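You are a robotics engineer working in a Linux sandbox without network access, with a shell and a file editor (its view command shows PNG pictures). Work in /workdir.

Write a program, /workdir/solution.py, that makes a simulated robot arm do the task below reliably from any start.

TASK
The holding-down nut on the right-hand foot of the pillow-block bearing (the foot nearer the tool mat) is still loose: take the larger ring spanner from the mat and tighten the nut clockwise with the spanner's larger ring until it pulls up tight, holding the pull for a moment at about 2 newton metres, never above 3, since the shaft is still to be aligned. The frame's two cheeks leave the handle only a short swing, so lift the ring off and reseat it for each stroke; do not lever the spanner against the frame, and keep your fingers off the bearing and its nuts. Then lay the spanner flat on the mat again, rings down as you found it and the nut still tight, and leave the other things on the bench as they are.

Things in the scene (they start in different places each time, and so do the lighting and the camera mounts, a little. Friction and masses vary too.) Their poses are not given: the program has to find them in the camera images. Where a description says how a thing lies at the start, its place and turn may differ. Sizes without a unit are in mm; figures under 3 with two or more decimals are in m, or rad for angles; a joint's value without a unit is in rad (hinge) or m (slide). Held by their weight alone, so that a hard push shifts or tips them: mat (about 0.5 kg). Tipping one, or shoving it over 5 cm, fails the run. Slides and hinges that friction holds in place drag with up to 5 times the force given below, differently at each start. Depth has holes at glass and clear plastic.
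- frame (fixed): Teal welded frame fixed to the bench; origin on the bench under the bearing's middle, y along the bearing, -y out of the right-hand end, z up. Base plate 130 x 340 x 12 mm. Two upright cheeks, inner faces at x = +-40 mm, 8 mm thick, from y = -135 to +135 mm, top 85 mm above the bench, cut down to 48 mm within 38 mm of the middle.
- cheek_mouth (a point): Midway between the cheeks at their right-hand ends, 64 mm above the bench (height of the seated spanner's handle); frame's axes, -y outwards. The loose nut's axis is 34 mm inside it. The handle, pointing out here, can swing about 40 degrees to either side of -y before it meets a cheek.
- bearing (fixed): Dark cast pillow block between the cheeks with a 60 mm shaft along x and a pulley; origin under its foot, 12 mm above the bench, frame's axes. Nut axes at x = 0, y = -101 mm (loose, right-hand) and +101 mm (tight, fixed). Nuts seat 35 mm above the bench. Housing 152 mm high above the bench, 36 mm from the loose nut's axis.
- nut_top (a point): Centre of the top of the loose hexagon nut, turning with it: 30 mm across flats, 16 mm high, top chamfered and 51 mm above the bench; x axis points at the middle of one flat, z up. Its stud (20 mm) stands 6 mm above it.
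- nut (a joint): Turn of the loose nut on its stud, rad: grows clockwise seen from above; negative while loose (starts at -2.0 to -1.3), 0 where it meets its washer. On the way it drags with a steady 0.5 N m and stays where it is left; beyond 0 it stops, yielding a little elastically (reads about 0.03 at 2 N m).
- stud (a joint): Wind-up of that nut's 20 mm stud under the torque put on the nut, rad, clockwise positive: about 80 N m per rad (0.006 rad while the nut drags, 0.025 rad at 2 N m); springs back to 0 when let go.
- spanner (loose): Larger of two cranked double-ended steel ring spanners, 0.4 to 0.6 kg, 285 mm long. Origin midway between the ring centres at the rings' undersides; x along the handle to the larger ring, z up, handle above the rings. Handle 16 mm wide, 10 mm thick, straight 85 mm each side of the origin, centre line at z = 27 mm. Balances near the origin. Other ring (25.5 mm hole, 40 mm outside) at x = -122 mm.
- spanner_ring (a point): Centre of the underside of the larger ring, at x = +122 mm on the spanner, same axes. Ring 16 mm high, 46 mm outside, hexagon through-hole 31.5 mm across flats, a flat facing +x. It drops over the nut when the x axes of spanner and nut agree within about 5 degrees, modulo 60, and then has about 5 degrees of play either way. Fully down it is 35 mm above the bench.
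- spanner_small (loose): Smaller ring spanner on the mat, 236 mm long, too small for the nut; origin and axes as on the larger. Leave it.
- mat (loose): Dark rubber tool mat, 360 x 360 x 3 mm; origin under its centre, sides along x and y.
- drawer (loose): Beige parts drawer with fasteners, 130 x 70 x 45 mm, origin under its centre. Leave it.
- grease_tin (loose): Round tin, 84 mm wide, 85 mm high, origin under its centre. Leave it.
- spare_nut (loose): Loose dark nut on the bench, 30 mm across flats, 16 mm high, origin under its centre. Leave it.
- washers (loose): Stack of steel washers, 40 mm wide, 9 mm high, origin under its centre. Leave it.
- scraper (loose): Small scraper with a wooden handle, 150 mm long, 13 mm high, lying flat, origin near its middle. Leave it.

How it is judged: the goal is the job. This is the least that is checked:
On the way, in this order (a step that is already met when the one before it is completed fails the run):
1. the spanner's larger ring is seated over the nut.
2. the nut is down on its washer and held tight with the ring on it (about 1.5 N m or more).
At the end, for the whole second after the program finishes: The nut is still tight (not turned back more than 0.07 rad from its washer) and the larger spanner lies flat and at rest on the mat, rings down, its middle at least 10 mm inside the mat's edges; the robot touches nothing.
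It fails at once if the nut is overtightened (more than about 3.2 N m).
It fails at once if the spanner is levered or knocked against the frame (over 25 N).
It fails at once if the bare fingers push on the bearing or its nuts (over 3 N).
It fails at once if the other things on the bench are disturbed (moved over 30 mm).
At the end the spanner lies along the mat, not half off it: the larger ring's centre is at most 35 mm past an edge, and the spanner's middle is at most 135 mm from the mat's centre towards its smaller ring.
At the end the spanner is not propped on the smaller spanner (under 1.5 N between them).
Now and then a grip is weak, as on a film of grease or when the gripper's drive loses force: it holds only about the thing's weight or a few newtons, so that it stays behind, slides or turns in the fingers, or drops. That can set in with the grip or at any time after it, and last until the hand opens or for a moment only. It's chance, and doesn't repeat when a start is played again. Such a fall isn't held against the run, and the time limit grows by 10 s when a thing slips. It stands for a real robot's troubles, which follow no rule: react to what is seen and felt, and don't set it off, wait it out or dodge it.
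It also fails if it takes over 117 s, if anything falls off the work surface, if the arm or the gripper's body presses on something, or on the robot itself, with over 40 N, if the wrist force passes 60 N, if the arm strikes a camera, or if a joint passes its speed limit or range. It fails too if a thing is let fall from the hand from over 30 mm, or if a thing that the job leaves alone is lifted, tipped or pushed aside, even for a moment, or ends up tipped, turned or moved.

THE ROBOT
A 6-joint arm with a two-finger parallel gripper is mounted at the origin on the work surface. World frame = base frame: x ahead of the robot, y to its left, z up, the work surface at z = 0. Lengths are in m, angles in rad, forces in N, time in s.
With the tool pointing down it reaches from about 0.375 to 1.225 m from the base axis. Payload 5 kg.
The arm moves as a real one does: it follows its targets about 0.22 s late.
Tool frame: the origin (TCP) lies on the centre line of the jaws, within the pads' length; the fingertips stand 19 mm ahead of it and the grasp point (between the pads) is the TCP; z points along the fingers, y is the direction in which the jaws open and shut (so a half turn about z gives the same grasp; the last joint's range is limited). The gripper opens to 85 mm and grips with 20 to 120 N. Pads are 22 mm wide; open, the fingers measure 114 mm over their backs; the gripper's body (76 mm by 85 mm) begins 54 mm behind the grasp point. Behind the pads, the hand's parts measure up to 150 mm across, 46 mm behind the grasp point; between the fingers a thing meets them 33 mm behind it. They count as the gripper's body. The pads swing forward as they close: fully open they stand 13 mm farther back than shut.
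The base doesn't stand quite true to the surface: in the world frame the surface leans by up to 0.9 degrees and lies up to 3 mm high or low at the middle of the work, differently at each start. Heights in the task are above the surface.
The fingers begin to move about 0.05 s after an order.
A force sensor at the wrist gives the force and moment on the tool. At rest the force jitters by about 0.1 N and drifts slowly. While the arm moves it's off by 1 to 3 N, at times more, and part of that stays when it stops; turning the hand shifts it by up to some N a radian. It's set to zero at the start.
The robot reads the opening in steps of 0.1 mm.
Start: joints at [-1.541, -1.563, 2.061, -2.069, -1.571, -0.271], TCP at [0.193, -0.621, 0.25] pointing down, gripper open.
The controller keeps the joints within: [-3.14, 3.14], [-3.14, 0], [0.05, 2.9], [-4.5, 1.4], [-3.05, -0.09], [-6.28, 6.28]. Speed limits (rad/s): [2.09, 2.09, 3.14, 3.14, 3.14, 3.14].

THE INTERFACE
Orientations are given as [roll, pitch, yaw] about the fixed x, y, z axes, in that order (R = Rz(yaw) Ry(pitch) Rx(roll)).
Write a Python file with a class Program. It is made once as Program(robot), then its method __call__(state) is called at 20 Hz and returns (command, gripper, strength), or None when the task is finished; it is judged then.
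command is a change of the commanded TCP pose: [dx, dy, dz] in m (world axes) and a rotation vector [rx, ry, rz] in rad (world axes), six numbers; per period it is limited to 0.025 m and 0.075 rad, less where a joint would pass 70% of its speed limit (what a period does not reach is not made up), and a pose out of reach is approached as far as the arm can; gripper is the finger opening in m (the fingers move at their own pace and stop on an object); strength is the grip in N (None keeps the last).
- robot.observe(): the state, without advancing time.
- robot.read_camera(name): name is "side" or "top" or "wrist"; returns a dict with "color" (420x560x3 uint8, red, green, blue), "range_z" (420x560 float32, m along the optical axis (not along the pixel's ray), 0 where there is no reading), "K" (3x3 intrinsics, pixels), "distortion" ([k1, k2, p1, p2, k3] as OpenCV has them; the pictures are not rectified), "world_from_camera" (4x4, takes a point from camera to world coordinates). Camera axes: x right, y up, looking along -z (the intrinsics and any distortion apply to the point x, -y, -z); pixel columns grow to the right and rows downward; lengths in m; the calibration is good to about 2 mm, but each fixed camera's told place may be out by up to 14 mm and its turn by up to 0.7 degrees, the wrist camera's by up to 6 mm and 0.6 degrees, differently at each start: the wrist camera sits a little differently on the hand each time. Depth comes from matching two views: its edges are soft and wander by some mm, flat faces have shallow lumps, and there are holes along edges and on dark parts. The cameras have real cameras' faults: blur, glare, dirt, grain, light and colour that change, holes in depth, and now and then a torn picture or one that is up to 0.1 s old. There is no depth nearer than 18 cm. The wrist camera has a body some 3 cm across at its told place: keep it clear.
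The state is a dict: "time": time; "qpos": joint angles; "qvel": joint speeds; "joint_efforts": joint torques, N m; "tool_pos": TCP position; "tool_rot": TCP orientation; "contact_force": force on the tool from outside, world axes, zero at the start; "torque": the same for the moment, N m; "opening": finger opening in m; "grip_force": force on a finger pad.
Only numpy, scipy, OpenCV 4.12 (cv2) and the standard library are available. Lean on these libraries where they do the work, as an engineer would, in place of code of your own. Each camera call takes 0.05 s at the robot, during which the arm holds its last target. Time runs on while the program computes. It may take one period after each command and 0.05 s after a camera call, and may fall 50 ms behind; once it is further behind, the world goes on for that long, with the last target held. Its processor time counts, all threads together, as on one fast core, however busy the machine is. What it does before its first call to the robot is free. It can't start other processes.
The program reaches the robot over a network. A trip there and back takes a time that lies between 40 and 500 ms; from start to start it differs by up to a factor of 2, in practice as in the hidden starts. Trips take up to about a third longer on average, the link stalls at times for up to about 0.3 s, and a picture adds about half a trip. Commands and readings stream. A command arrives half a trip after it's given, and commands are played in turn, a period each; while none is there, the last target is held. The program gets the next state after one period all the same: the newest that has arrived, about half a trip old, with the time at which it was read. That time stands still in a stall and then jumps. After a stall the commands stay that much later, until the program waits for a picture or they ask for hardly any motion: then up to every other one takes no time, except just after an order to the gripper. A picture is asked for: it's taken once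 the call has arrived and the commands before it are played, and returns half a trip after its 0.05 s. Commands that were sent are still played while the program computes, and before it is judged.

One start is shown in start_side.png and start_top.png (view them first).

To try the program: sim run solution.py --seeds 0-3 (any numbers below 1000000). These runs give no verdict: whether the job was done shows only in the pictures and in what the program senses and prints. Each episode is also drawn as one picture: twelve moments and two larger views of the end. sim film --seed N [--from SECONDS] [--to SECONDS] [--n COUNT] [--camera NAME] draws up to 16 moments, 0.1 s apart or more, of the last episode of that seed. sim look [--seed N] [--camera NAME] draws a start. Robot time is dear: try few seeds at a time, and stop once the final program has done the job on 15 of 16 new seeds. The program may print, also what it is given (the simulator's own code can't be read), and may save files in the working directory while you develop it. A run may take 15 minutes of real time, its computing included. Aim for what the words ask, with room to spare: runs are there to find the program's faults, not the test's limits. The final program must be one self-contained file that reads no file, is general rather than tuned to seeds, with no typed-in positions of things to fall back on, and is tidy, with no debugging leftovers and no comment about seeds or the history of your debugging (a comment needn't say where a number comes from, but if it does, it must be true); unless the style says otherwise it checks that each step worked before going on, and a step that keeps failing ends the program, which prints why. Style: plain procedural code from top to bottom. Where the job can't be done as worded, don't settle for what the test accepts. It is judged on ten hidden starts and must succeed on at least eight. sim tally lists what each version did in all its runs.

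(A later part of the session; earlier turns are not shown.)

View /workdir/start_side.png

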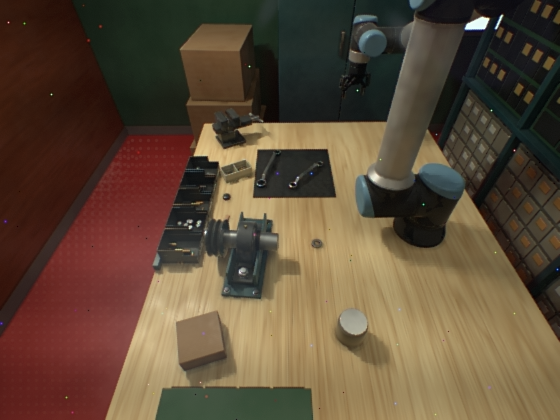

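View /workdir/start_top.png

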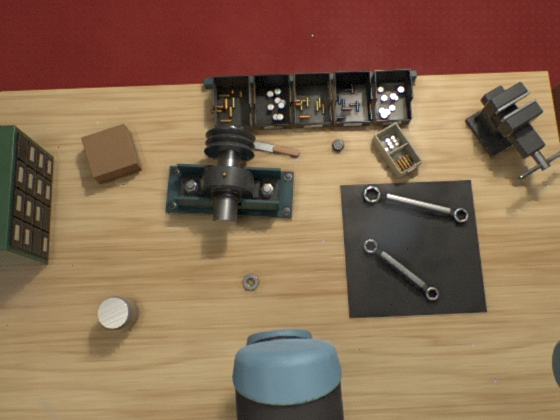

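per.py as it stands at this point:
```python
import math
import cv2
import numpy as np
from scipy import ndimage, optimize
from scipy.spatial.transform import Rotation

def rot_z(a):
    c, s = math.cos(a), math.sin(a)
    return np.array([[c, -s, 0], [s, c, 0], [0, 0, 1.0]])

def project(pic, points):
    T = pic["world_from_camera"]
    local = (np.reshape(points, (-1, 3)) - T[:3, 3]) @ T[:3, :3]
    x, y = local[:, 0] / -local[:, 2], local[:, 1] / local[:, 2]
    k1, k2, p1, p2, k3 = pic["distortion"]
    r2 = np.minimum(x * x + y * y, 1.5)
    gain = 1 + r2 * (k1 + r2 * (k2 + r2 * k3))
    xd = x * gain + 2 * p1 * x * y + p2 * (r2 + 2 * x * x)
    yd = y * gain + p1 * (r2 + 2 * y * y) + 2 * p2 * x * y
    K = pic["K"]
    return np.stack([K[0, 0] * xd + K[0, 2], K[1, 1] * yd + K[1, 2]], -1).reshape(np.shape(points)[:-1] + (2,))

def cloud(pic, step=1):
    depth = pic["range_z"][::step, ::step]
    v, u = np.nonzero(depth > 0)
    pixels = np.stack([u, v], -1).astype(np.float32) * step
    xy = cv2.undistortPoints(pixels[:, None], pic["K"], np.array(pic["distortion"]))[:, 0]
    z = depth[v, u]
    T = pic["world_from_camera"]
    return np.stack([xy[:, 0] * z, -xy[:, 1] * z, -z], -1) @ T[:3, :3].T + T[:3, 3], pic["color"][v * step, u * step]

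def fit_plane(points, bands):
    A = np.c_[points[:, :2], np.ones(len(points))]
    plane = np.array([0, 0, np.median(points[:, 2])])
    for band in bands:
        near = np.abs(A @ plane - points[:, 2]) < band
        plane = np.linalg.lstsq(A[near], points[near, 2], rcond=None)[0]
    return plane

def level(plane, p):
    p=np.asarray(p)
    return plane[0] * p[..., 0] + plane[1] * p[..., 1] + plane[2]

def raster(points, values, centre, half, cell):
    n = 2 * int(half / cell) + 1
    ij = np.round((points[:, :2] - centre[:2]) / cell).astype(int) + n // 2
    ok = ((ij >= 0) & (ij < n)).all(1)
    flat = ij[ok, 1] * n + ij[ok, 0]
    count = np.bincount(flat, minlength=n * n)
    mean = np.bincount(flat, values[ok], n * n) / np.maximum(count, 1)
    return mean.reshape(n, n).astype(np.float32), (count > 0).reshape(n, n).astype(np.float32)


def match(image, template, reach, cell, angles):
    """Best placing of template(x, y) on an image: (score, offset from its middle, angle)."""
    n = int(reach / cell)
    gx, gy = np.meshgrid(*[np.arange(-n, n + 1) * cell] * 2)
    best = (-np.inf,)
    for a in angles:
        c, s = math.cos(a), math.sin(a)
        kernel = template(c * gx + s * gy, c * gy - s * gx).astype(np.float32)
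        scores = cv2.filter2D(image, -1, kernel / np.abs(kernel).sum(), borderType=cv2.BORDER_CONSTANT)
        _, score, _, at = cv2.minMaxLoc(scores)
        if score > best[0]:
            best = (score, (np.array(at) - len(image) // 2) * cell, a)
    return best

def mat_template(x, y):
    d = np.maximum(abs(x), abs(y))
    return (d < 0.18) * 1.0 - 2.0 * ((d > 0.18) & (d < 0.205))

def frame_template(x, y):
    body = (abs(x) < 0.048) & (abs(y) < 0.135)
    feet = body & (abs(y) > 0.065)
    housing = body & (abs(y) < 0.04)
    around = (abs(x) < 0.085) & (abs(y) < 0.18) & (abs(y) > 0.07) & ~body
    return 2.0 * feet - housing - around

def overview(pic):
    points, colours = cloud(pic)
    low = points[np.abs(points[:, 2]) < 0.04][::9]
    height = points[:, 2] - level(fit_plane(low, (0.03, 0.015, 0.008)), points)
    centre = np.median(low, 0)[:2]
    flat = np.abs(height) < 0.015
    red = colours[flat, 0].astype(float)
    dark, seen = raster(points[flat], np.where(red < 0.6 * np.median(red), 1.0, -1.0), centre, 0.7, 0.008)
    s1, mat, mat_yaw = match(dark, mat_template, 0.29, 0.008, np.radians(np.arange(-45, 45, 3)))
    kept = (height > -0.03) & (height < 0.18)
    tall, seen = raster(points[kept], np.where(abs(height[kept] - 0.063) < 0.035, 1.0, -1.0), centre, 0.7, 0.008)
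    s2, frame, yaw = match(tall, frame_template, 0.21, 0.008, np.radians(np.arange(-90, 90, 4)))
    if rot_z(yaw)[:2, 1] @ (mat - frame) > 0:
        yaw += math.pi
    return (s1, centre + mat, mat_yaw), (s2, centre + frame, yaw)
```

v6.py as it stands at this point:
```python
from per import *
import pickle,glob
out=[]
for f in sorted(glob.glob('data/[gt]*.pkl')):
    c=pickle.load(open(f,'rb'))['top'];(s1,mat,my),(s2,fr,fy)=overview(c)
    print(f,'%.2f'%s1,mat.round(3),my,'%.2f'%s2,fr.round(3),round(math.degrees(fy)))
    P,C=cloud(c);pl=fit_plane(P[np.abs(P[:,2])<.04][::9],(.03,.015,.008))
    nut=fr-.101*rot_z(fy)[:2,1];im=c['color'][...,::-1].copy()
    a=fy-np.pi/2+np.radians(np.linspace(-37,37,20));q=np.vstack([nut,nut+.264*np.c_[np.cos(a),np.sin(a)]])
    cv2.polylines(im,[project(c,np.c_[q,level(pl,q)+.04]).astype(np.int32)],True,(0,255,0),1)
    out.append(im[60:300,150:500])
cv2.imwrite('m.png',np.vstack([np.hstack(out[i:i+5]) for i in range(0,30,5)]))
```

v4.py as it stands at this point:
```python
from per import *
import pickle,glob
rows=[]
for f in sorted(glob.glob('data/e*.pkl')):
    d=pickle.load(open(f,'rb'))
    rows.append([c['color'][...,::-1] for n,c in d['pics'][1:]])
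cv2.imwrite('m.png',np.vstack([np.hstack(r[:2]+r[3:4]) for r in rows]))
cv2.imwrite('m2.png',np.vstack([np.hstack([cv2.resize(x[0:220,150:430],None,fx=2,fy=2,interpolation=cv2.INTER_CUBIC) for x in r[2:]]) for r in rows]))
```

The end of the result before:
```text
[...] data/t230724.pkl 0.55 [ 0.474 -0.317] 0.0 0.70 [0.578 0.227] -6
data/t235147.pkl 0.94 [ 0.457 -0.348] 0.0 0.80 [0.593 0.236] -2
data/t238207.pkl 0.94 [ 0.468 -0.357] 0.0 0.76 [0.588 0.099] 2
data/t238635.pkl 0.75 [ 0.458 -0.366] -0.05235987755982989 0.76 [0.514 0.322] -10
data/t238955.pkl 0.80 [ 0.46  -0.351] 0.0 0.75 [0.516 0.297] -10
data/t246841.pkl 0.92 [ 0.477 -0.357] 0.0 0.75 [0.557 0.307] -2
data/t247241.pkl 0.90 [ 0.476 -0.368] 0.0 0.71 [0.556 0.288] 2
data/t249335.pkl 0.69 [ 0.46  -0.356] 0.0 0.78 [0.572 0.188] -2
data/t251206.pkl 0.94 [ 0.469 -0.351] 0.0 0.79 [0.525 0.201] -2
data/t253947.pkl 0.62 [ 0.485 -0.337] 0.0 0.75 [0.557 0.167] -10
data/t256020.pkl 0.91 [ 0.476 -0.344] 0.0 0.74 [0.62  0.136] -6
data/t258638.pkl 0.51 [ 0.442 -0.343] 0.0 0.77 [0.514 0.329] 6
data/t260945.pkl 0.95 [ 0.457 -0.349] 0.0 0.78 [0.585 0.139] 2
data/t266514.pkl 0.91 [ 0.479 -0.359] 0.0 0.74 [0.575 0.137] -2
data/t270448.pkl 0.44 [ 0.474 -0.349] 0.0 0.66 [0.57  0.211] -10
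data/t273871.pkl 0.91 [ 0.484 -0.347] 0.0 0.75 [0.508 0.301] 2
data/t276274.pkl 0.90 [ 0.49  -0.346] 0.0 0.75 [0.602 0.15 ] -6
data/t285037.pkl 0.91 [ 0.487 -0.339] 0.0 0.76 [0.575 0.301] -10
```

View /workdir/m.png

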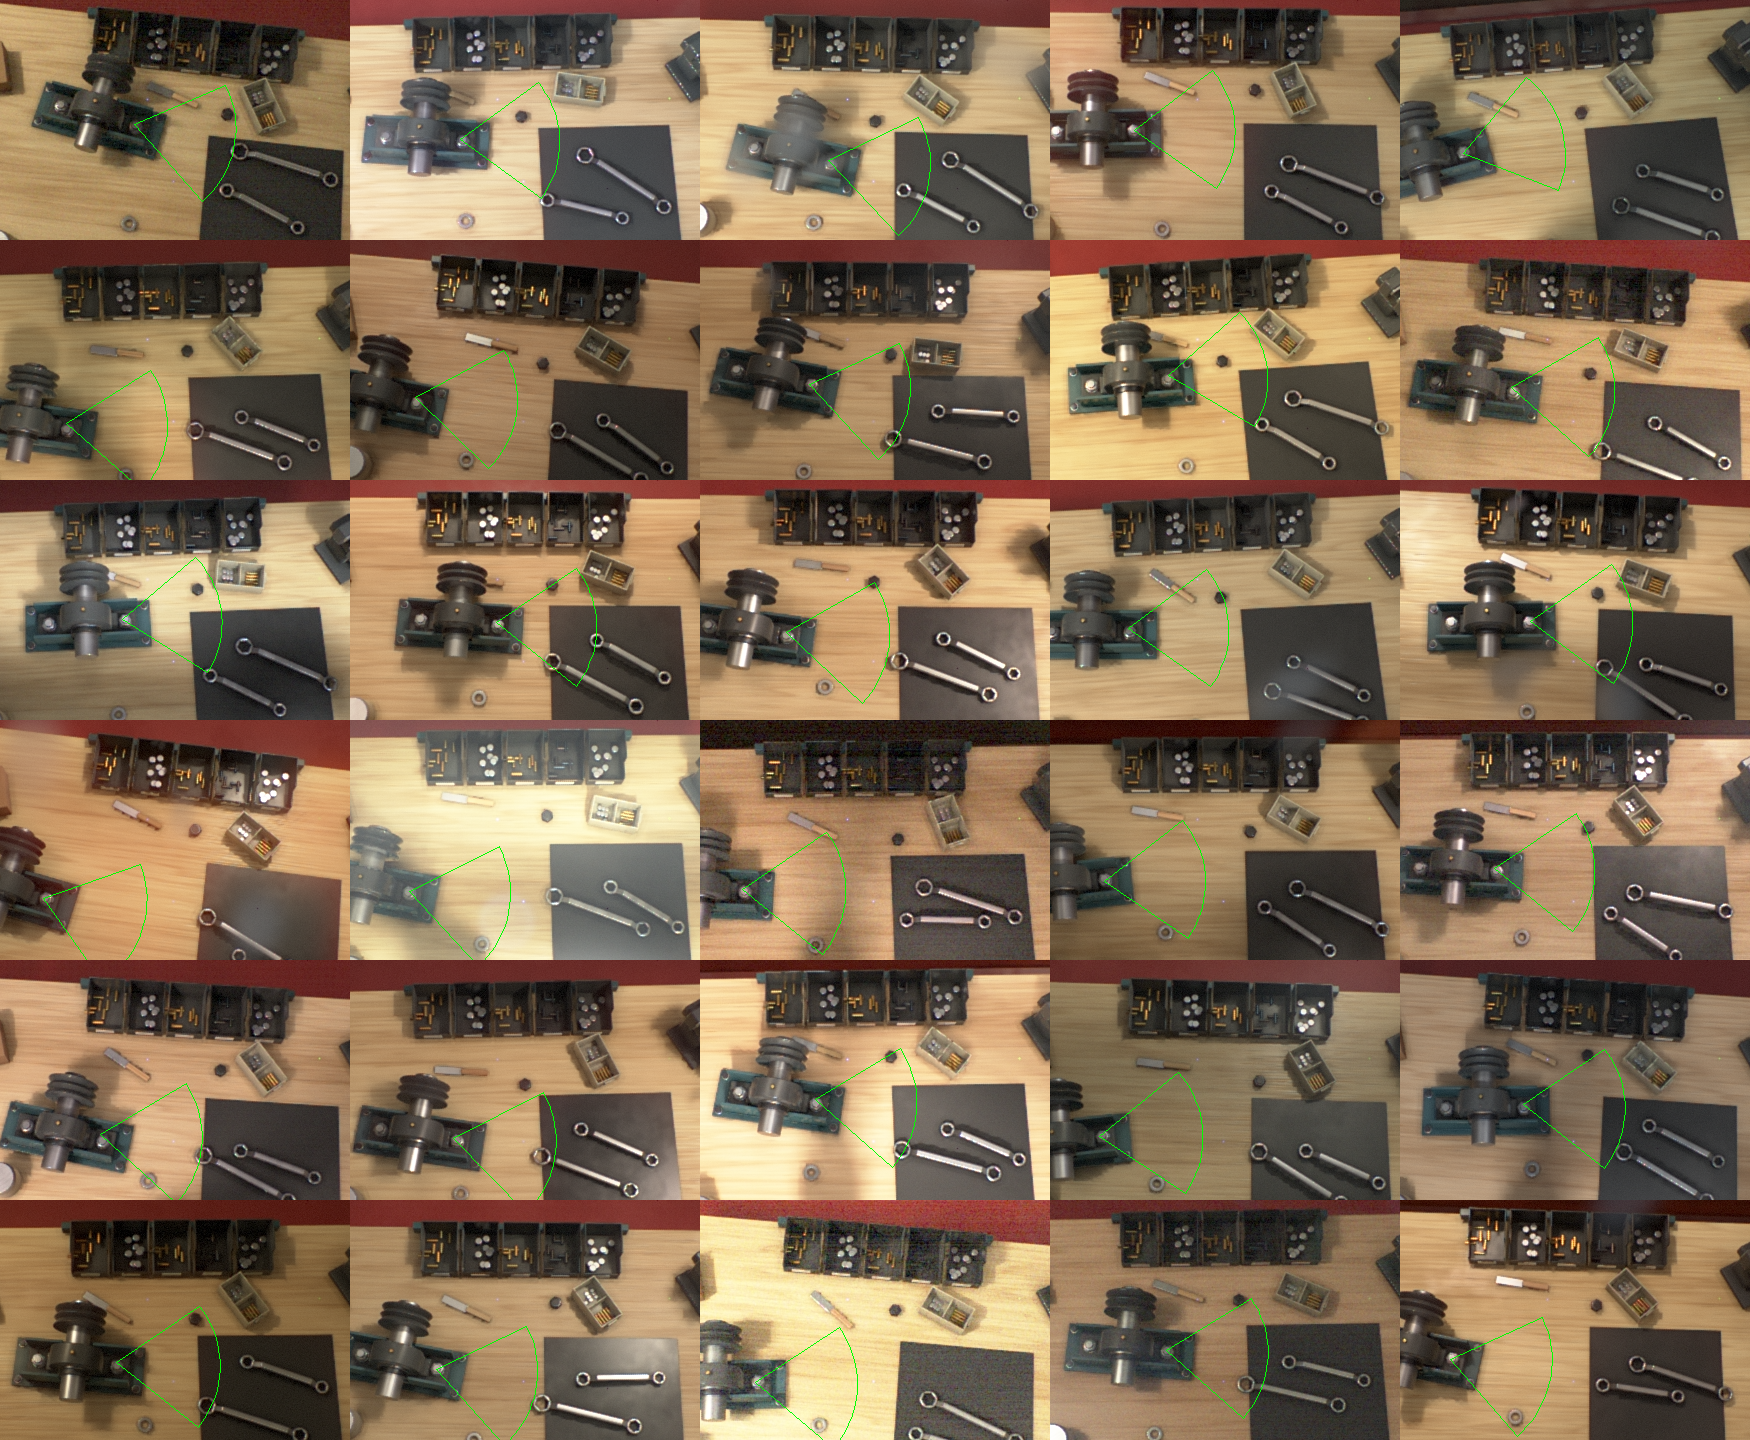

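```bash
cd /workdir; python3 - <<'E'
s=open('per.py').read()
s=s.replace('''    red = colours[flat, 0].astype(float)
    dark, seen = raster(points[flat], np.where(red < 0.6 * np.median(red), 1.0, -1.0), centre, 0.7, 0.008)
''','''    red = colours[flat, 0].astype(float)
    warmth = 2 * red - colours[flat, 2]
    dark, seen = raster(points[flat], np.where(warmth < 0.62 * np.median(warmth), 1.0, -1.0), centre, 0.7, 0.008)
''')
open('per.py','w').write(s)
E
cat > v7.py <<'E'
from per import *
import pickle,glob
out=[]
for f in sorted(glob.glob('data/[gt]*.pkl')):
    c=pickle.load(open(f,'rb'))['top'];(s1,mat,my),(s2,fr,fy)=overview(c);print('%.2f'%s1,end=' ')
    if not any(k in f for k in('228961','218174','214446','246858')):continue
    P,C=cloud(c);pl=fit_plane(P[np.abs(P[:,2])<.04][::9],(.03,.015,.008))
    nut=fr-.101*rot_z(fy)[:2,1]
    g=np.stack(np.meshgrid(np.arange(-.2,.25,.001),np.arange(-.37,.08,.001)),-1)@rot_z(fy)[:2,:2].T+nut
    uv=project(c,np.dstack([g,level(pl,g)+.045])).astype(np.float32)
    im=cv2.remap(c['color'][...,::-1].copy(),uv,None,cv2.INTER_CUBIC)
    for a in np.radians([-33,33]): cv2.circle(im,(int(200+244*math.sin(a)),int(370-244*math.cos(a))),20,(0,255,0))
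    cv2.circle(im,(200,370),264,(0,255,0));cv2.circle(im,(200,370),10,(0,255,0))
    out.append(im)
cv2.imwrite('m.png',np.hstack(out))
for f in sorted(glob.glob('data/e*.pkl')):
    c=pickle.load(open(f,'rb'))['pics'][1][1]
    P,C=cloud(c);m=np.abs(P[:,:2]-[.47,-.35]).max(1)<.16;pl=fit_plane(P[m][::9],(.01,.005,.002,.0015));h=P[m,2]-level(pl,P[m])
    print(pl,np.histogram(h,np.arange(.026,.036,.001))[0])
E
python3 v7.py
```

View /workdir/m.png

```text
0.93 0.91 0.89 0.91 0.94 0.92 0.92 0.84 0.95 0.78 0.90 0.93 0.76 0.95 0.95 0.85 0.93 0.93 0.91 0.87 0.93 0.75 0.92 0.87 0.96 0.92 0.69 0.92 0.91 0.92 [ 0.00753027  0.01004051 -0.00160901] [ 112  110  171  333  757 1290  866  157    8]
[ 0.01030096  0.00063082 -0.00389058] [ 105  111  165  332  736 1261  884  217   16]
[-0.01507574 -0.00414722  0.00541359] [  75   99  152  209  448 1004 1158  438   48]
[-0.01096155 -0.00589696  0.00537789] [  99  106  174  301  754 1358  955  227   16]
```

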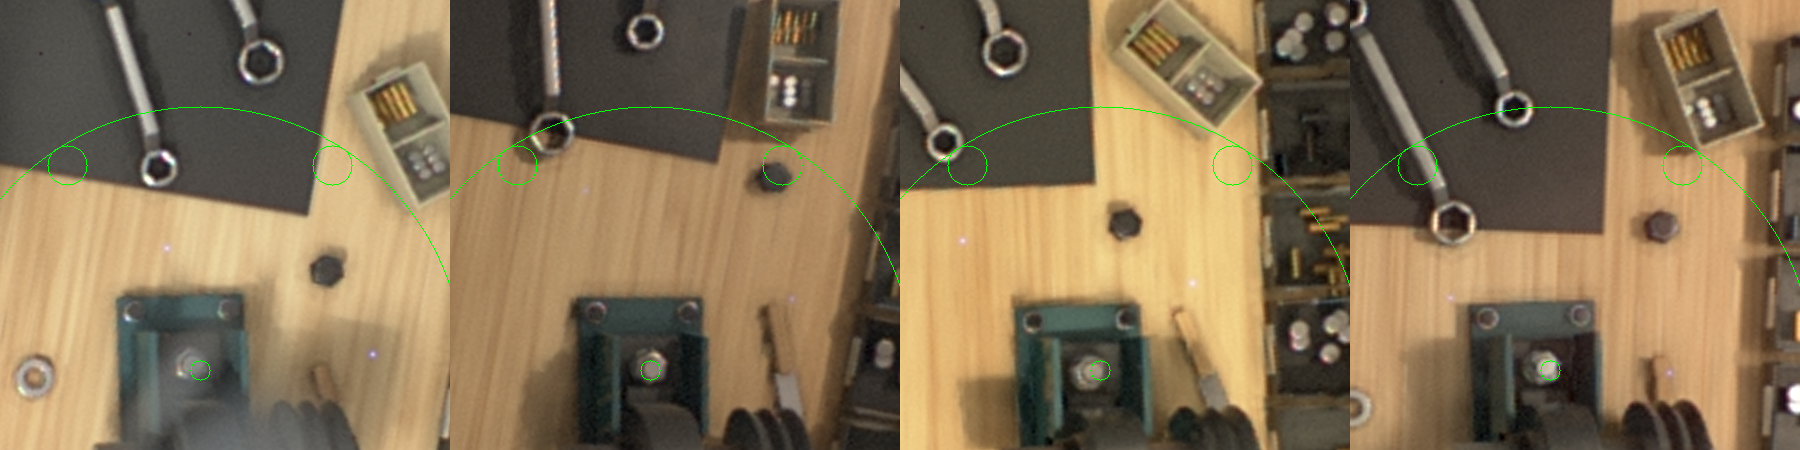

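```bash
cd /workdir; cat >> per.py <<'E'

def match2(layers, reach, cell, angles):
    n = int(reach / cell)
    gx, gy = np.meshgrid(*[np.arange(-n, n + 1) * cell] * 2)
    best = (-np.inf,)
    for a in angles:
        c, s = math.cos(a), math.sin(a)
        scores = 0
        for image, template in layers:
            kernel = template(c * gx + s * gy, c * gy - s * gx).astype(np.float32)
            scores = scores + cv2.filter2D(image, -1, kernel / np.abs(kernel).sum(), borderType=cv2.BORDER_CONSTANT)
        _, score, _, at = cv2.minMaxLoc(scores / len(layers))
        if score > best[0]:
            best = (score, (np.array(at) - len(image) // 2) * cell, a)
    return best

def plate_t(x,y):
    d=np.maximum(-x-.069,abs(y)-.065)
    return ((d>-.008)&(d<0))*(x<-.035)*1.-((d>0)&(d<.008))*(x<-.035)
def cheek_t(x,y):
    return ((abs(abs(y)-.044)<.004)&(x>-.034)&(x<.06))*1.
def nut_t(x,y):
    r=np.hypot(x,y);return (r<.015)*1.-((r>.018)&(r<.023))

def find_frame(pic,nut,yaw):
    P,_=cloud(pic);pl=fit_plane(P[np.abs(P[:,2])<.02][::9],(.01,.005,.002,.0015));h=P[:,2]-level(pl,P)
    L=lambda lo,hi:raster(P,np.where((h>lo)&(h<hi),1.,-1.),nut,.11,.0015)[0]
    cheek=raster(P,np.where((h>.075)&(h<.095),1.,0.),nut,.11,.0015)[0]
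    s,o,a=match2([(L(.006,.03),plate_t),(cheek,cheek_t),(L(.043,.065),nut_t)],.096,.0015,yaw+np.radians(np.arange(-8,8.1,.5)))
    return s,nut+o,a,pl

def patch(pic,origin,R,half,cell):
    n=int(half/cell);g=np.arange(-n,n+1)*cell;gx,gy=np.meshgrid(g,g)
    uv=project(pic,origin+gx[...,None]*R[:,0]+gy[...,None]*R[:,1]).astype(np.float32)
    return cv2.remap(pic['color'],uv,None,cv2.INTER_CUBIC)
E
cat > v8.py <<'E'
from per import *
import pickle,glob,time
rows=[]
for f in sorted(glob.glob('data/e*.pkl')):
    d=pickle.load(open(f,'rb'))['pics'];(s1,mat,my),(s2,fr,fy)=overview(d[0][1])
    nut=fr+rot_z(fy)[:2,1]*-.101;t=time.process_time()
    s,n2,a,pl=find_frame(d[2][1],nut,fy+np.pi/2);print(s,(n2-nut)*1e3,np.degrees(a-fy-np.pi/2),time.process_time()-t)
    o=np.r_[n2,level(pl,n2)+.057]
    r=[patch(c,o,rot_z(a),.027,.00015)[...,::-1].copy() for n,c in d[2:]]
    for x in r: cv2.circle(x,(180,180),67,(0,255,0))
    p=patch(d[2][1],o+[0,0,.028],rot_z(a),.09,.0005)[...,::-1].copy()
    for sg in(-1,1):cv2.rectangle(p,(180-68,180+sg*80),(180+120,180+sg*96),(0,255,0))
    rows.append(np.hstack([p]+r))
cv2.imwrite('m.png',np.vstack(rows))
E
python3 v8.py
```

View /workdir/m.png

```text
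0.8956918120384216 [-12.  -10.5] -3.4999999999999987 0.6680926949999999
0.8935141563415527 [ 0. 12.] -0.49999999999999434 0.6563064520000004
0.8191714286804199 [ 10.5 -24. ] -0.49999999999999434 0.7012589409999999
0.8741337656974792 [-10.5  -7.5] -4.000000000000005 0.6850779159999991
```

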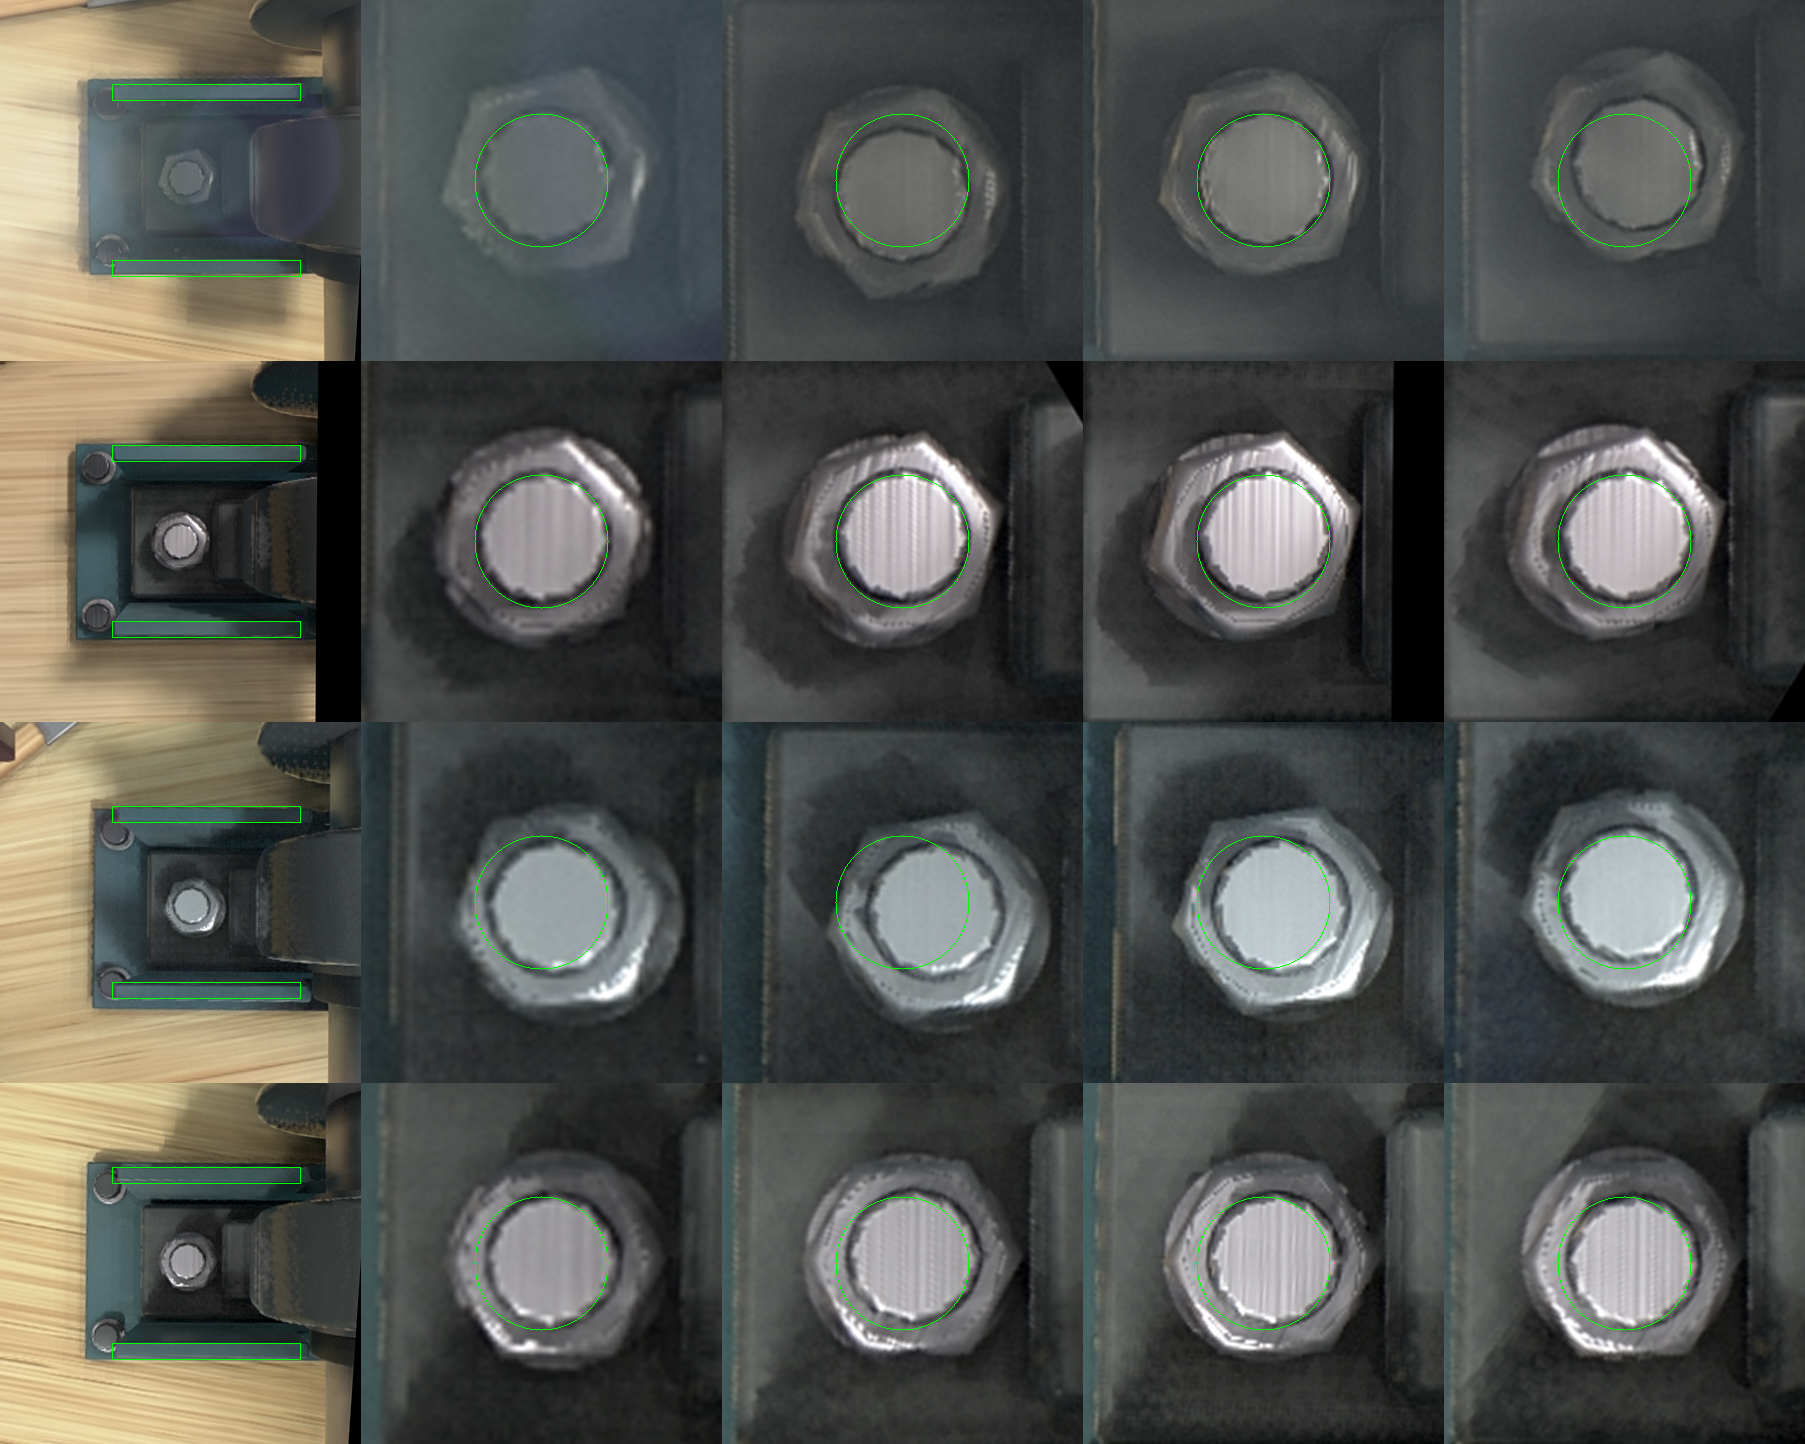

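```bash
cd /workdir; cat >> per.py <<'E'

CELL=.0002
def grey_patch(pic,origin,R,half):
    return np.log(patch(pic,origin,R,half,CELL).astype(np.float32).mean(2)+20)
def blur(im,s): return cv2.GaussianBlur(im,(0,0),s/CELL)
def peak(scores):
    _,s,_,(i,j)=cv2.minMaxLoc(scores[1:-1,1:-1]);i+=1;j+=1
    f=lambda a,b,c:(a-c)/(2*min(a-2*b+c,-1e-9))
    return s,np.array([i+f(*scores[j,i-1:i+2]),j+f(*scores[j-1:j+2,i])])-len(scores)//2
def find_stud(pic,guess,R,reach,r0=.0095):
    g=grey_patch(pic,guess,R,.012+reach)
    ridge=np.tanh((blur(g,.0008)-blur(g,.0003))/.03)
    n=int(.012/CELL);r=np.hypot(*np.meshgrid(*[np.arange(-n,n+1)*CELL]*2))
    k=np.exp(-((r-r0)/.0003)**2).astype(np.float32)
    s,o=peak(cv2.matchTemplate(ridge,k/k.sum(),cv2.TM_CCORR))
    return s,guess+R[:,:2]@o*CELL
def hexagon(a,angle,n=10,span=.9):
    t=np.linspace(-span,span,n)*a*math.tan(math.pi/6);an=np.repeat(angle+np.arange(6)*math.pi/3,n)
    nrm=np.c_[np.cos(an),np.sin(an)];return a*nrm+np.tile(t,6)[:,None]*nrm[:,::-1]*[-1,1],nrm
def gradients(g):
    g=blur(g,.00035);gy,gx=np.gradient(g,CELL*1e3);m=np.hypot(gx,gy)+.05
    return gx/m,gy/m
def edge_score(grad,pts,nrm):
    ij=np.moveaxis(pts[...,::-1]/CELL+len(grad[0])//2,-1,0)
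    gx,gy=[ndimage.map_coordinates(g,ij,order=1) for g in grad]
    return gx*nrm[...,0]+gy*nrm[...,1],gy*nrm[...,0]-gx*nrm[...,1]
def hex_curve(pic,stud,R,a=.015,dz=.008):
    grad=gradients(grey_patch(pic,stud-dz*R[:,2],R,.021));out=[]
    for th in np.radians(np.arange(60)):
        n,t=edge_score(grad,*hexagon(a,th,20));out.append(np.mean(-n-2*abs(t)))
    return np.array(out)
def hex_depth(pic,stud,pl):
    P,_=cloud(pic);h=P[:,2]-level(pl,P);d=P[:,:2]-stud[:2];r=np.hypot(*d.T)
    m=(r>.013)&(r<.019)&(h>.044)&(h<.06)
    z=np.exp(6j*np.arctan2(d[m,1],d[m,0])).sum()
    return np.degrees(np.angle(-z)/6)%60,abs(z)/max(m.sum(),1)
E
cat > v9.py <<'E'
from per import *
import pickle,glob,time
np.set_printoptions(precision=2,suppress=True,linewidth=170)
rows=[]
for f in sorted(glob.glob('data/e*.pkl')):
    d=pickle.load(open(f,'rb'))['pics'];(s1,mat,my),(s2,fr,fy)=overview(d[0][1])
    s,n2,a,pl=find_frame(d[2][1],fr+rot_z(fy)[:2,1]*-.101,fy+np.pi/2)
    o=np.r_[n2,level(pl,n2)+.057];R=np.eye(3);print(f,np.degrees(a)%60);r=[];A=[];B=[]
    for n,c in d[2:]:
        s,p=find_stud(c,o,R,.007);cv=hex_curve(c,p,R)
        print(' ',[round(find_stud(c,o,R,.007,r)[0],2) for r in(.009,.0093,.0096,.0099,.0102)],(p-o)*1e3,cv.argmax(),[hex_curve(c,p,R,a).argmax() for a in(.0142,.0146,.0154)],np.array([cv.max(),cv.max()-np.median(cv)]),np.array(hex_depth(c,p,pl)))
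        x=patch(c,p-[0,0,.008],R,.021,.0001)[...,::-1].copy();pts,_=hexagon(.015,np.radians(cv.argmax()))
        for q in pts: cv2.circle(x,tuple((q/.0001+209).astype(int)),1,(0,255,0))
        cv2.polylines(x,[np.c_[np.arange(60)*7,400-(cv-cv.min())*100].astype(np.int32)],False,(0,0,255))
        r.append(x)
        if n=='nut':A.append(np.c_[np.eye(2),-rot_z(c['st']['tool_rot'][2])[:2,:2]]);B.append(p[:2]-o[:2])
    x=np.linalg.lstsq(np.vstack(A),np.hstack(B),rcond=None)[0];print(x*1e3,(np.vstack(A)@x-np.hstack(B))*1e3)
    rows.append(np.hstack(r))
cv2.imwrite('m.png',np.vstack(rows))
E
python3 v9.py
```

View /workdir/m.png

```text
data/e237163.pkl 20.5
  [0.19, 0.19, 0.5, 0.76, 0.79] [0.81 0.65 0.  ] 38 [np.int64(40), np.int64(38), np.int64(38)] [0.38 0.39] [37.48  0.22]
  [0.22, 0.16, 0.4, 0.85, 0.92] [5.37 3.5  0.  ] 1 [np.int64(9), np.int64(9), np.int64(59)] [-0.38  0.07] [57.68  0.07]
  [0.19, 0.16, 0.47, 0.87, 0.87] [0.29 0.06 0.  ] 38 [np.int64(40), np.int64(38), np.int64(37)] [0.5  0.42] [30.  0.]
  [0.16, 0.16, 0.65, 0.94, 0.87] [2.87 1.7  0.  ] 38 [np.int64(35), np.int64(36), np.int64(38)] [0.39 0.4 ] [37.31  0.21]
[ 4.97  0.06 -1.62 -2.54] [-1.43 -0.61  2.32  1.88 -0.9  -1.27]
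data/e247916.pkl 31.500000000000014
  [0.22, 0.48, 0.87, 0.97, 0.85] [0.47 0.33 0.  ] 59 [np.int64(45), np.int64(46), np.int64(4)] [0.04 0.16] [44.79  0.21]
  [0.25, 0.58, 0.9, 0.97, 0.76] [0.82 0.09 0.  ] 45 [np.int64(45), np.int64(46), np.int64(46)] [0.32 0.35] [45.96  0.2 ]
  [0.28, 0.58, 0.89, 0.96, 0.74] [0.86 0.23 0.  ] 47 [np.int64(46), np.int64(43), np.int64(47)] [0.28 0.34] [30.  0.]
  [0.24, 0.59, 0.89, 0.97, 0.8] [0.82 0.32 0.  ] 45 [np.int64(45), np.int64(46), np.int64(47)] [0.08 0.17] [46.9   0.22]
[0.63 0.2  0.   0.22] [ 0.01  0.01 -0.01 -0.02  0.    0.01]
data/e252898.pkl 39.5
  [0.28, 0.22, 0.74, 0.95, 0.97] [-1.16  1.99  0.  ] 0 [np.int64(1), np.int64(2), np.int64(2)] [0.4  0.42] [3.07 0.22]
  [0.29, 0.21, 0.66, 0.94, 0.97] [-2.1   4.65  0.  ] 0 [np.int64(0), np.int64(2), np.int64(59)] [0.53 0.5 ] [0.76 0.2 ]
  [0.25, 0.27, 0.59, 0.91, 0.96] [-1.07  2.51  0.  ] 0 [np.int64(0), np.int64(0), np.int64(1)] [0.49 0.48] [30.  0.]
  [0.24, 0.27, 0.64, 0.89, 0.95] [1.04 0.99 0.  ] 0 [np.int64(0), np.int64(2), np.int64(0)] [0.36 0.39] [0.05 0.21]
[ 2.45  5.41  2.33 -3.97] [ 0.    0.05  0.02 -0.09 -0.02  0.04]
data/e266497.pkl 20.0
  [0.23, 0.33, 0.79, 0.95, 0.89] [0.75 1.64 0.  ] 49 [np.int64(50), np.int64(49), np.int64(17)] [0.15 0.17] [49.33  0.25]
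  [0.23, 0.42, 0.85, 0.95, 0.79] [1.3  1.54 0.  ] 49 [np.int64(50), np.int64(50), np.int64(48)] [0.18 0.23] [50.69  0.22]
  [0.24, 0.47, 0.85, 0.96, 0.84] [0.89 1.63 0.  ] 50 [np.int64(49), np.int64(53), np.int64(14)] [0.05 0.11] [30.  0.]
  [0.26, 0.34, 0.78, 0.95, 0.87] [0.47 1.37 0.  ] 49 [np.int64(47), np.int64(46), np.int64(49)] [0.24 0.27] [48.27  0.19]
[ 1.03  0.79 -0.78 -0.24] [ 0.02  0.02 -0.02 -0.04  0.01  0.02]
```

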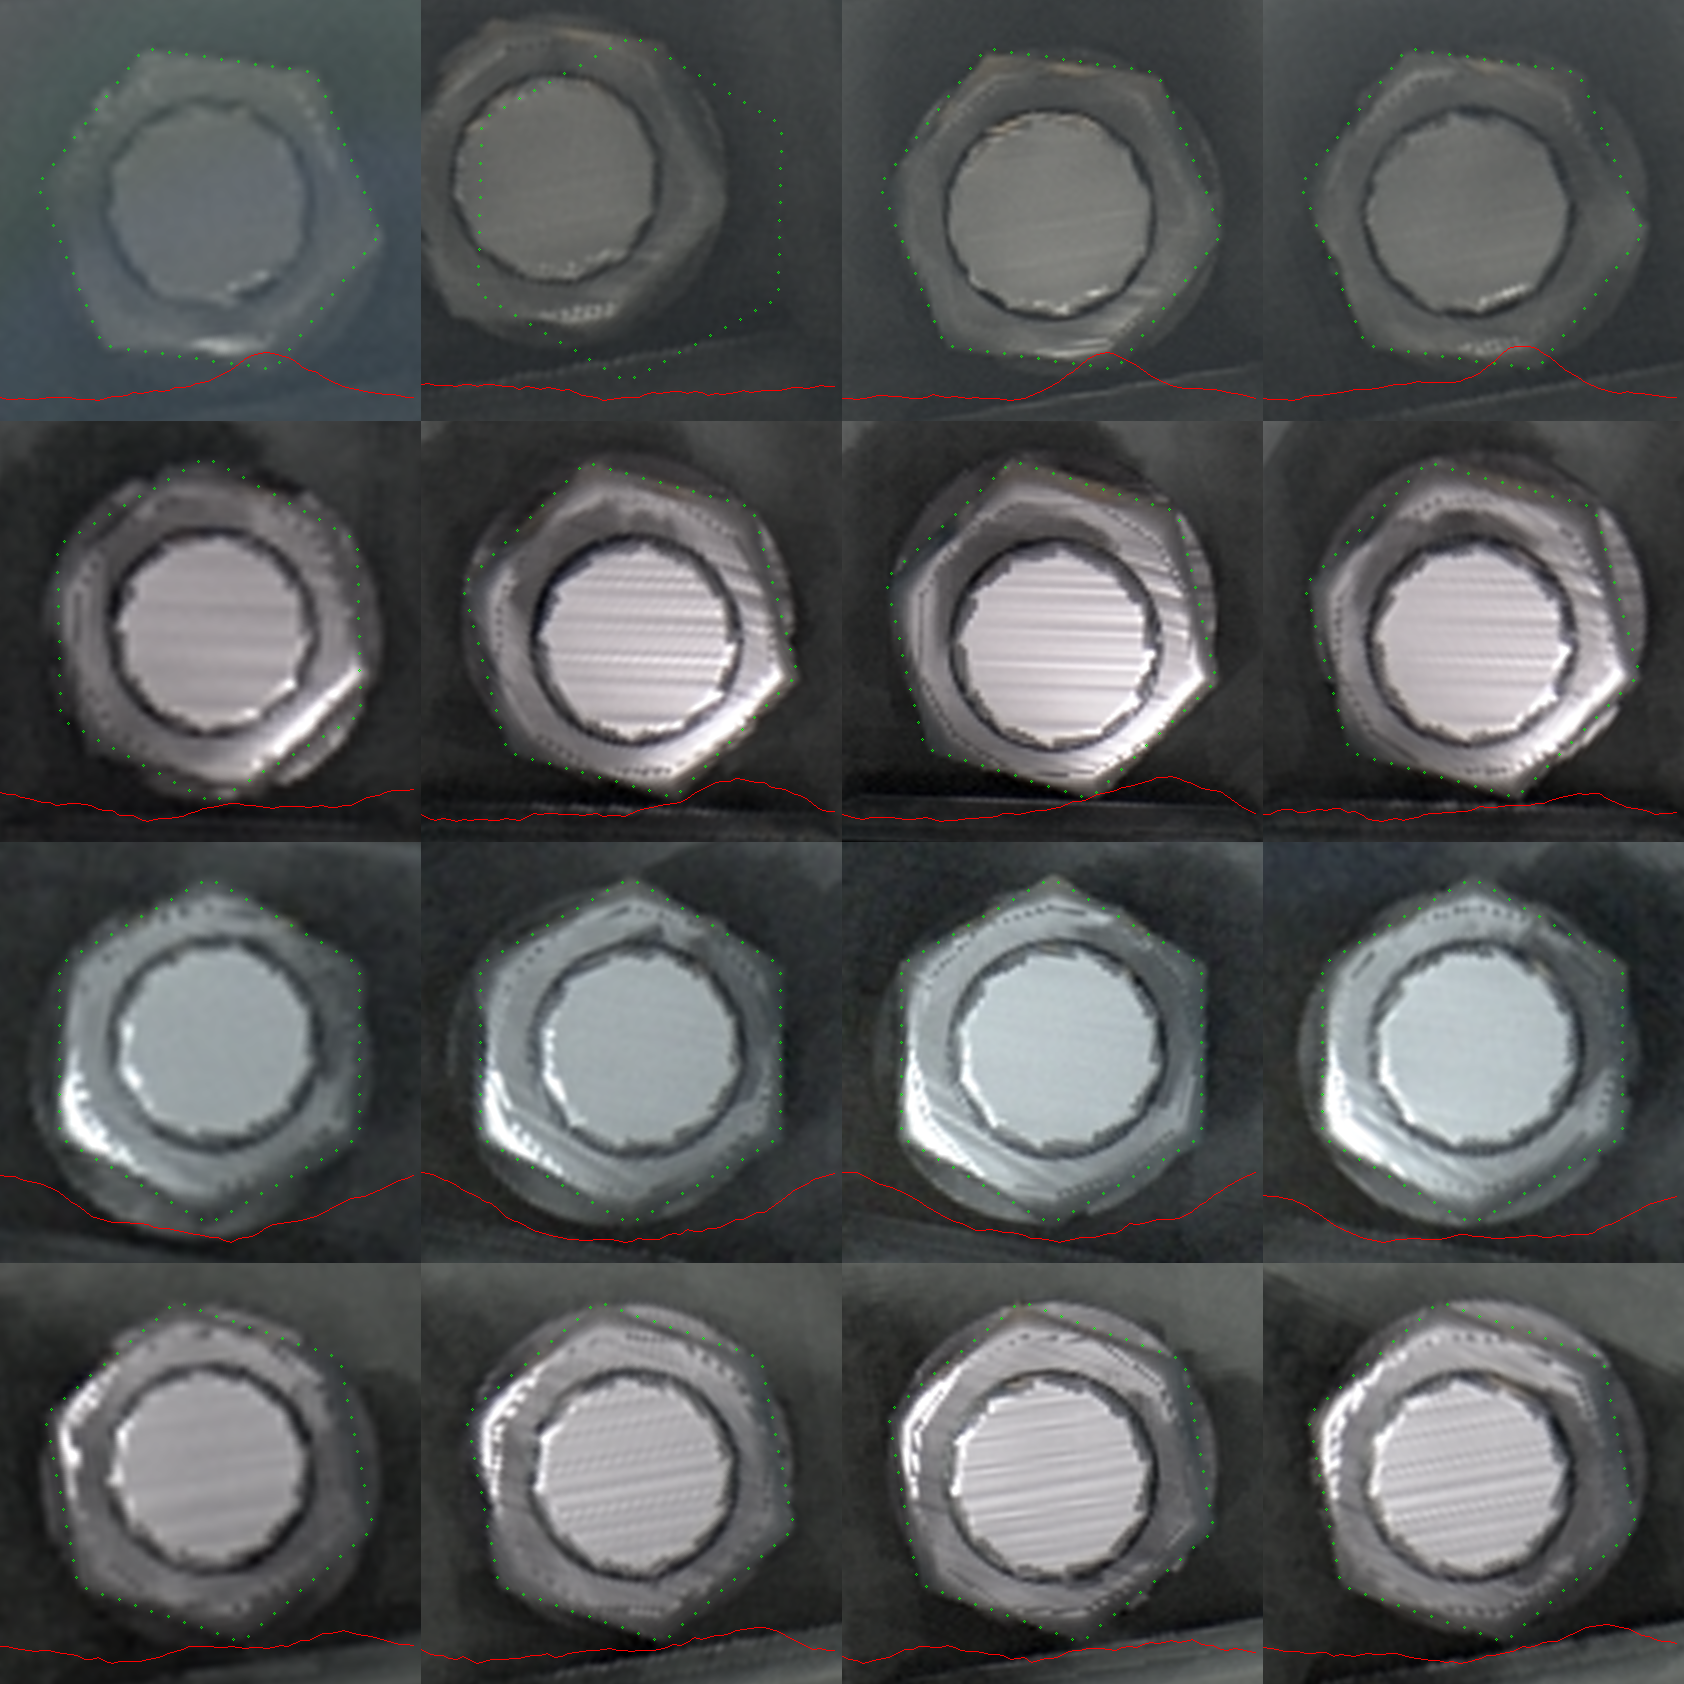

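```bash
cd /workdir; sed -i 's/r0=.0095/r0=.010/' per.py; cat >> per.py <<'E'

def spanner_t(x,y):
    bar=np.maximum(abs(x)-.1,abs(y)-.008)
    big=abs(np.hypot(x-.122,y)-.0198)-.0035;small=abs(np.hypot(x+.122,y)-.0167)-.0035
    d=np.minimum(bar,np.minimum(big,small))
    return (d<0)*1.-.8*((d>.002)&(d<.007))
def raised(P,h,centre,half,cell):
    H,seen=raster(P,h,centre,half,cell)
    gap,idx=ndimage.distance_transform_edt(seen==0,return_indices=True);H=H[tuple(idx)]
    n=int(.03/cell)|1
    top=cv2.morphologyEx(H,cv2.MORPH_TOPHAT,np.ones((n,n),np.uint8))
    return (np.clip((top-.009)/.004,-1,1)*(gap*cell<.0035)).astype(np.float32)
def find_spanner(pic,centre):
    P,_=cloud(pic);pl=fit_plane(P[np.abs(P[:,2])<.02][::9],(.01,.005,.002,.0015));h=P[:,2]-level(pl,P)
    s,o,a=match2([(raised(P,h,centre,.3,.003),spanner_t)],.153,.003,np.radians(np.arange(0,180,3)))
    c=centre+o;im=raised(P,h,c,.16,.0015)
    r=[match2([(im,spanner_t)],.153,.0015,a+e+np.radians(np.arange(-2,2.1,1))) for e in (0,math.pi)]
    print(s,r[0][0],r[1][0])
    s,o,a=max(r,key=lambda x:x[0]);c=c+o
    q=(P[:,:2]-c)@rot_z(a)[:2,:2]
    m=(abs(q[:,0])<.075)&(abs(q[:,1])<.004)
    z0,sl=optimize.least_squares(lambda v:v[0]+v[1]*q[m,0]-P[m,2],[np.median(P[m,2]),0],loss='cauchy',f_scale=.001).x
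    m=(abs(q[:,0])<.075)&(abs(q[:,1])<.014)&(abs(P[:,2]-z0-sl*q[:,0])<.004)
    da,dy=np.polyfit(q[m,0],q[m,1],1)
    print('z',z0-level(pl,c),sl-(pl[:2]@rot_z(a)[:2,0]),np.degrees(da),dy)
    return s,np.r_[c+dy*rot_z(a)[:2,1],z0],a+da,math.atan(sl),pl
E
cat > v10.py <<'E'
from per import *
import pickle,glob,time
rows=[]
for f in sorted(glob.glob('data/e*.pkl')):
    d=pickle.load(open(f,'rb'))['pics'];(s1,mat,my),(s2,fr,fy)=overview(d[0][1]);t=time.process_time()
    s,p,a,pit,pl=find_spanner(d[1][1],mat);print(time.process_time()-t)
    im=patch(d[1][1],p-[0,0,.016],rot_z(a),.16,.0004)[300:500,:,::-1].copy()
    cv2.circle(im,(400+305,100),57,(0,255,0));cv2.circle(im,(400-305,100),50,(0,255,0));rows.append(im)
cv2.imwrite('m.png',np.vstack(rows))
E
python3 v10.py
```

View /workdir/m.png

```text
0.6498333215713501 0.6694414615631104 0.5450730919837952
z 0.03266112202531976 -0.006970362282702801 0.021033010327436315 0.0032510705942184973
0.769546614
0.8484489321708679 0.8380393981933594 0.7060585021972656
z 0.03297953770114854 -0.002866115168900174 -0.34247819563593834 0.0032466347865997888
0.7358085020000003
0.7202001214027405 0.8532642722129822 0.7156659364700317
z 0.03389410368477665 -0.0038160463961082044 -0.2745424717627407 -0.0011090227220360211
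0.7458854119999998
0.778607189655304 0.8275099396705627 0.7463003993034363
z 0.03277178773179424 -0.008411845810131387 0.2701533912703757 -0.00010712196159812986
0.7412628030000006
```

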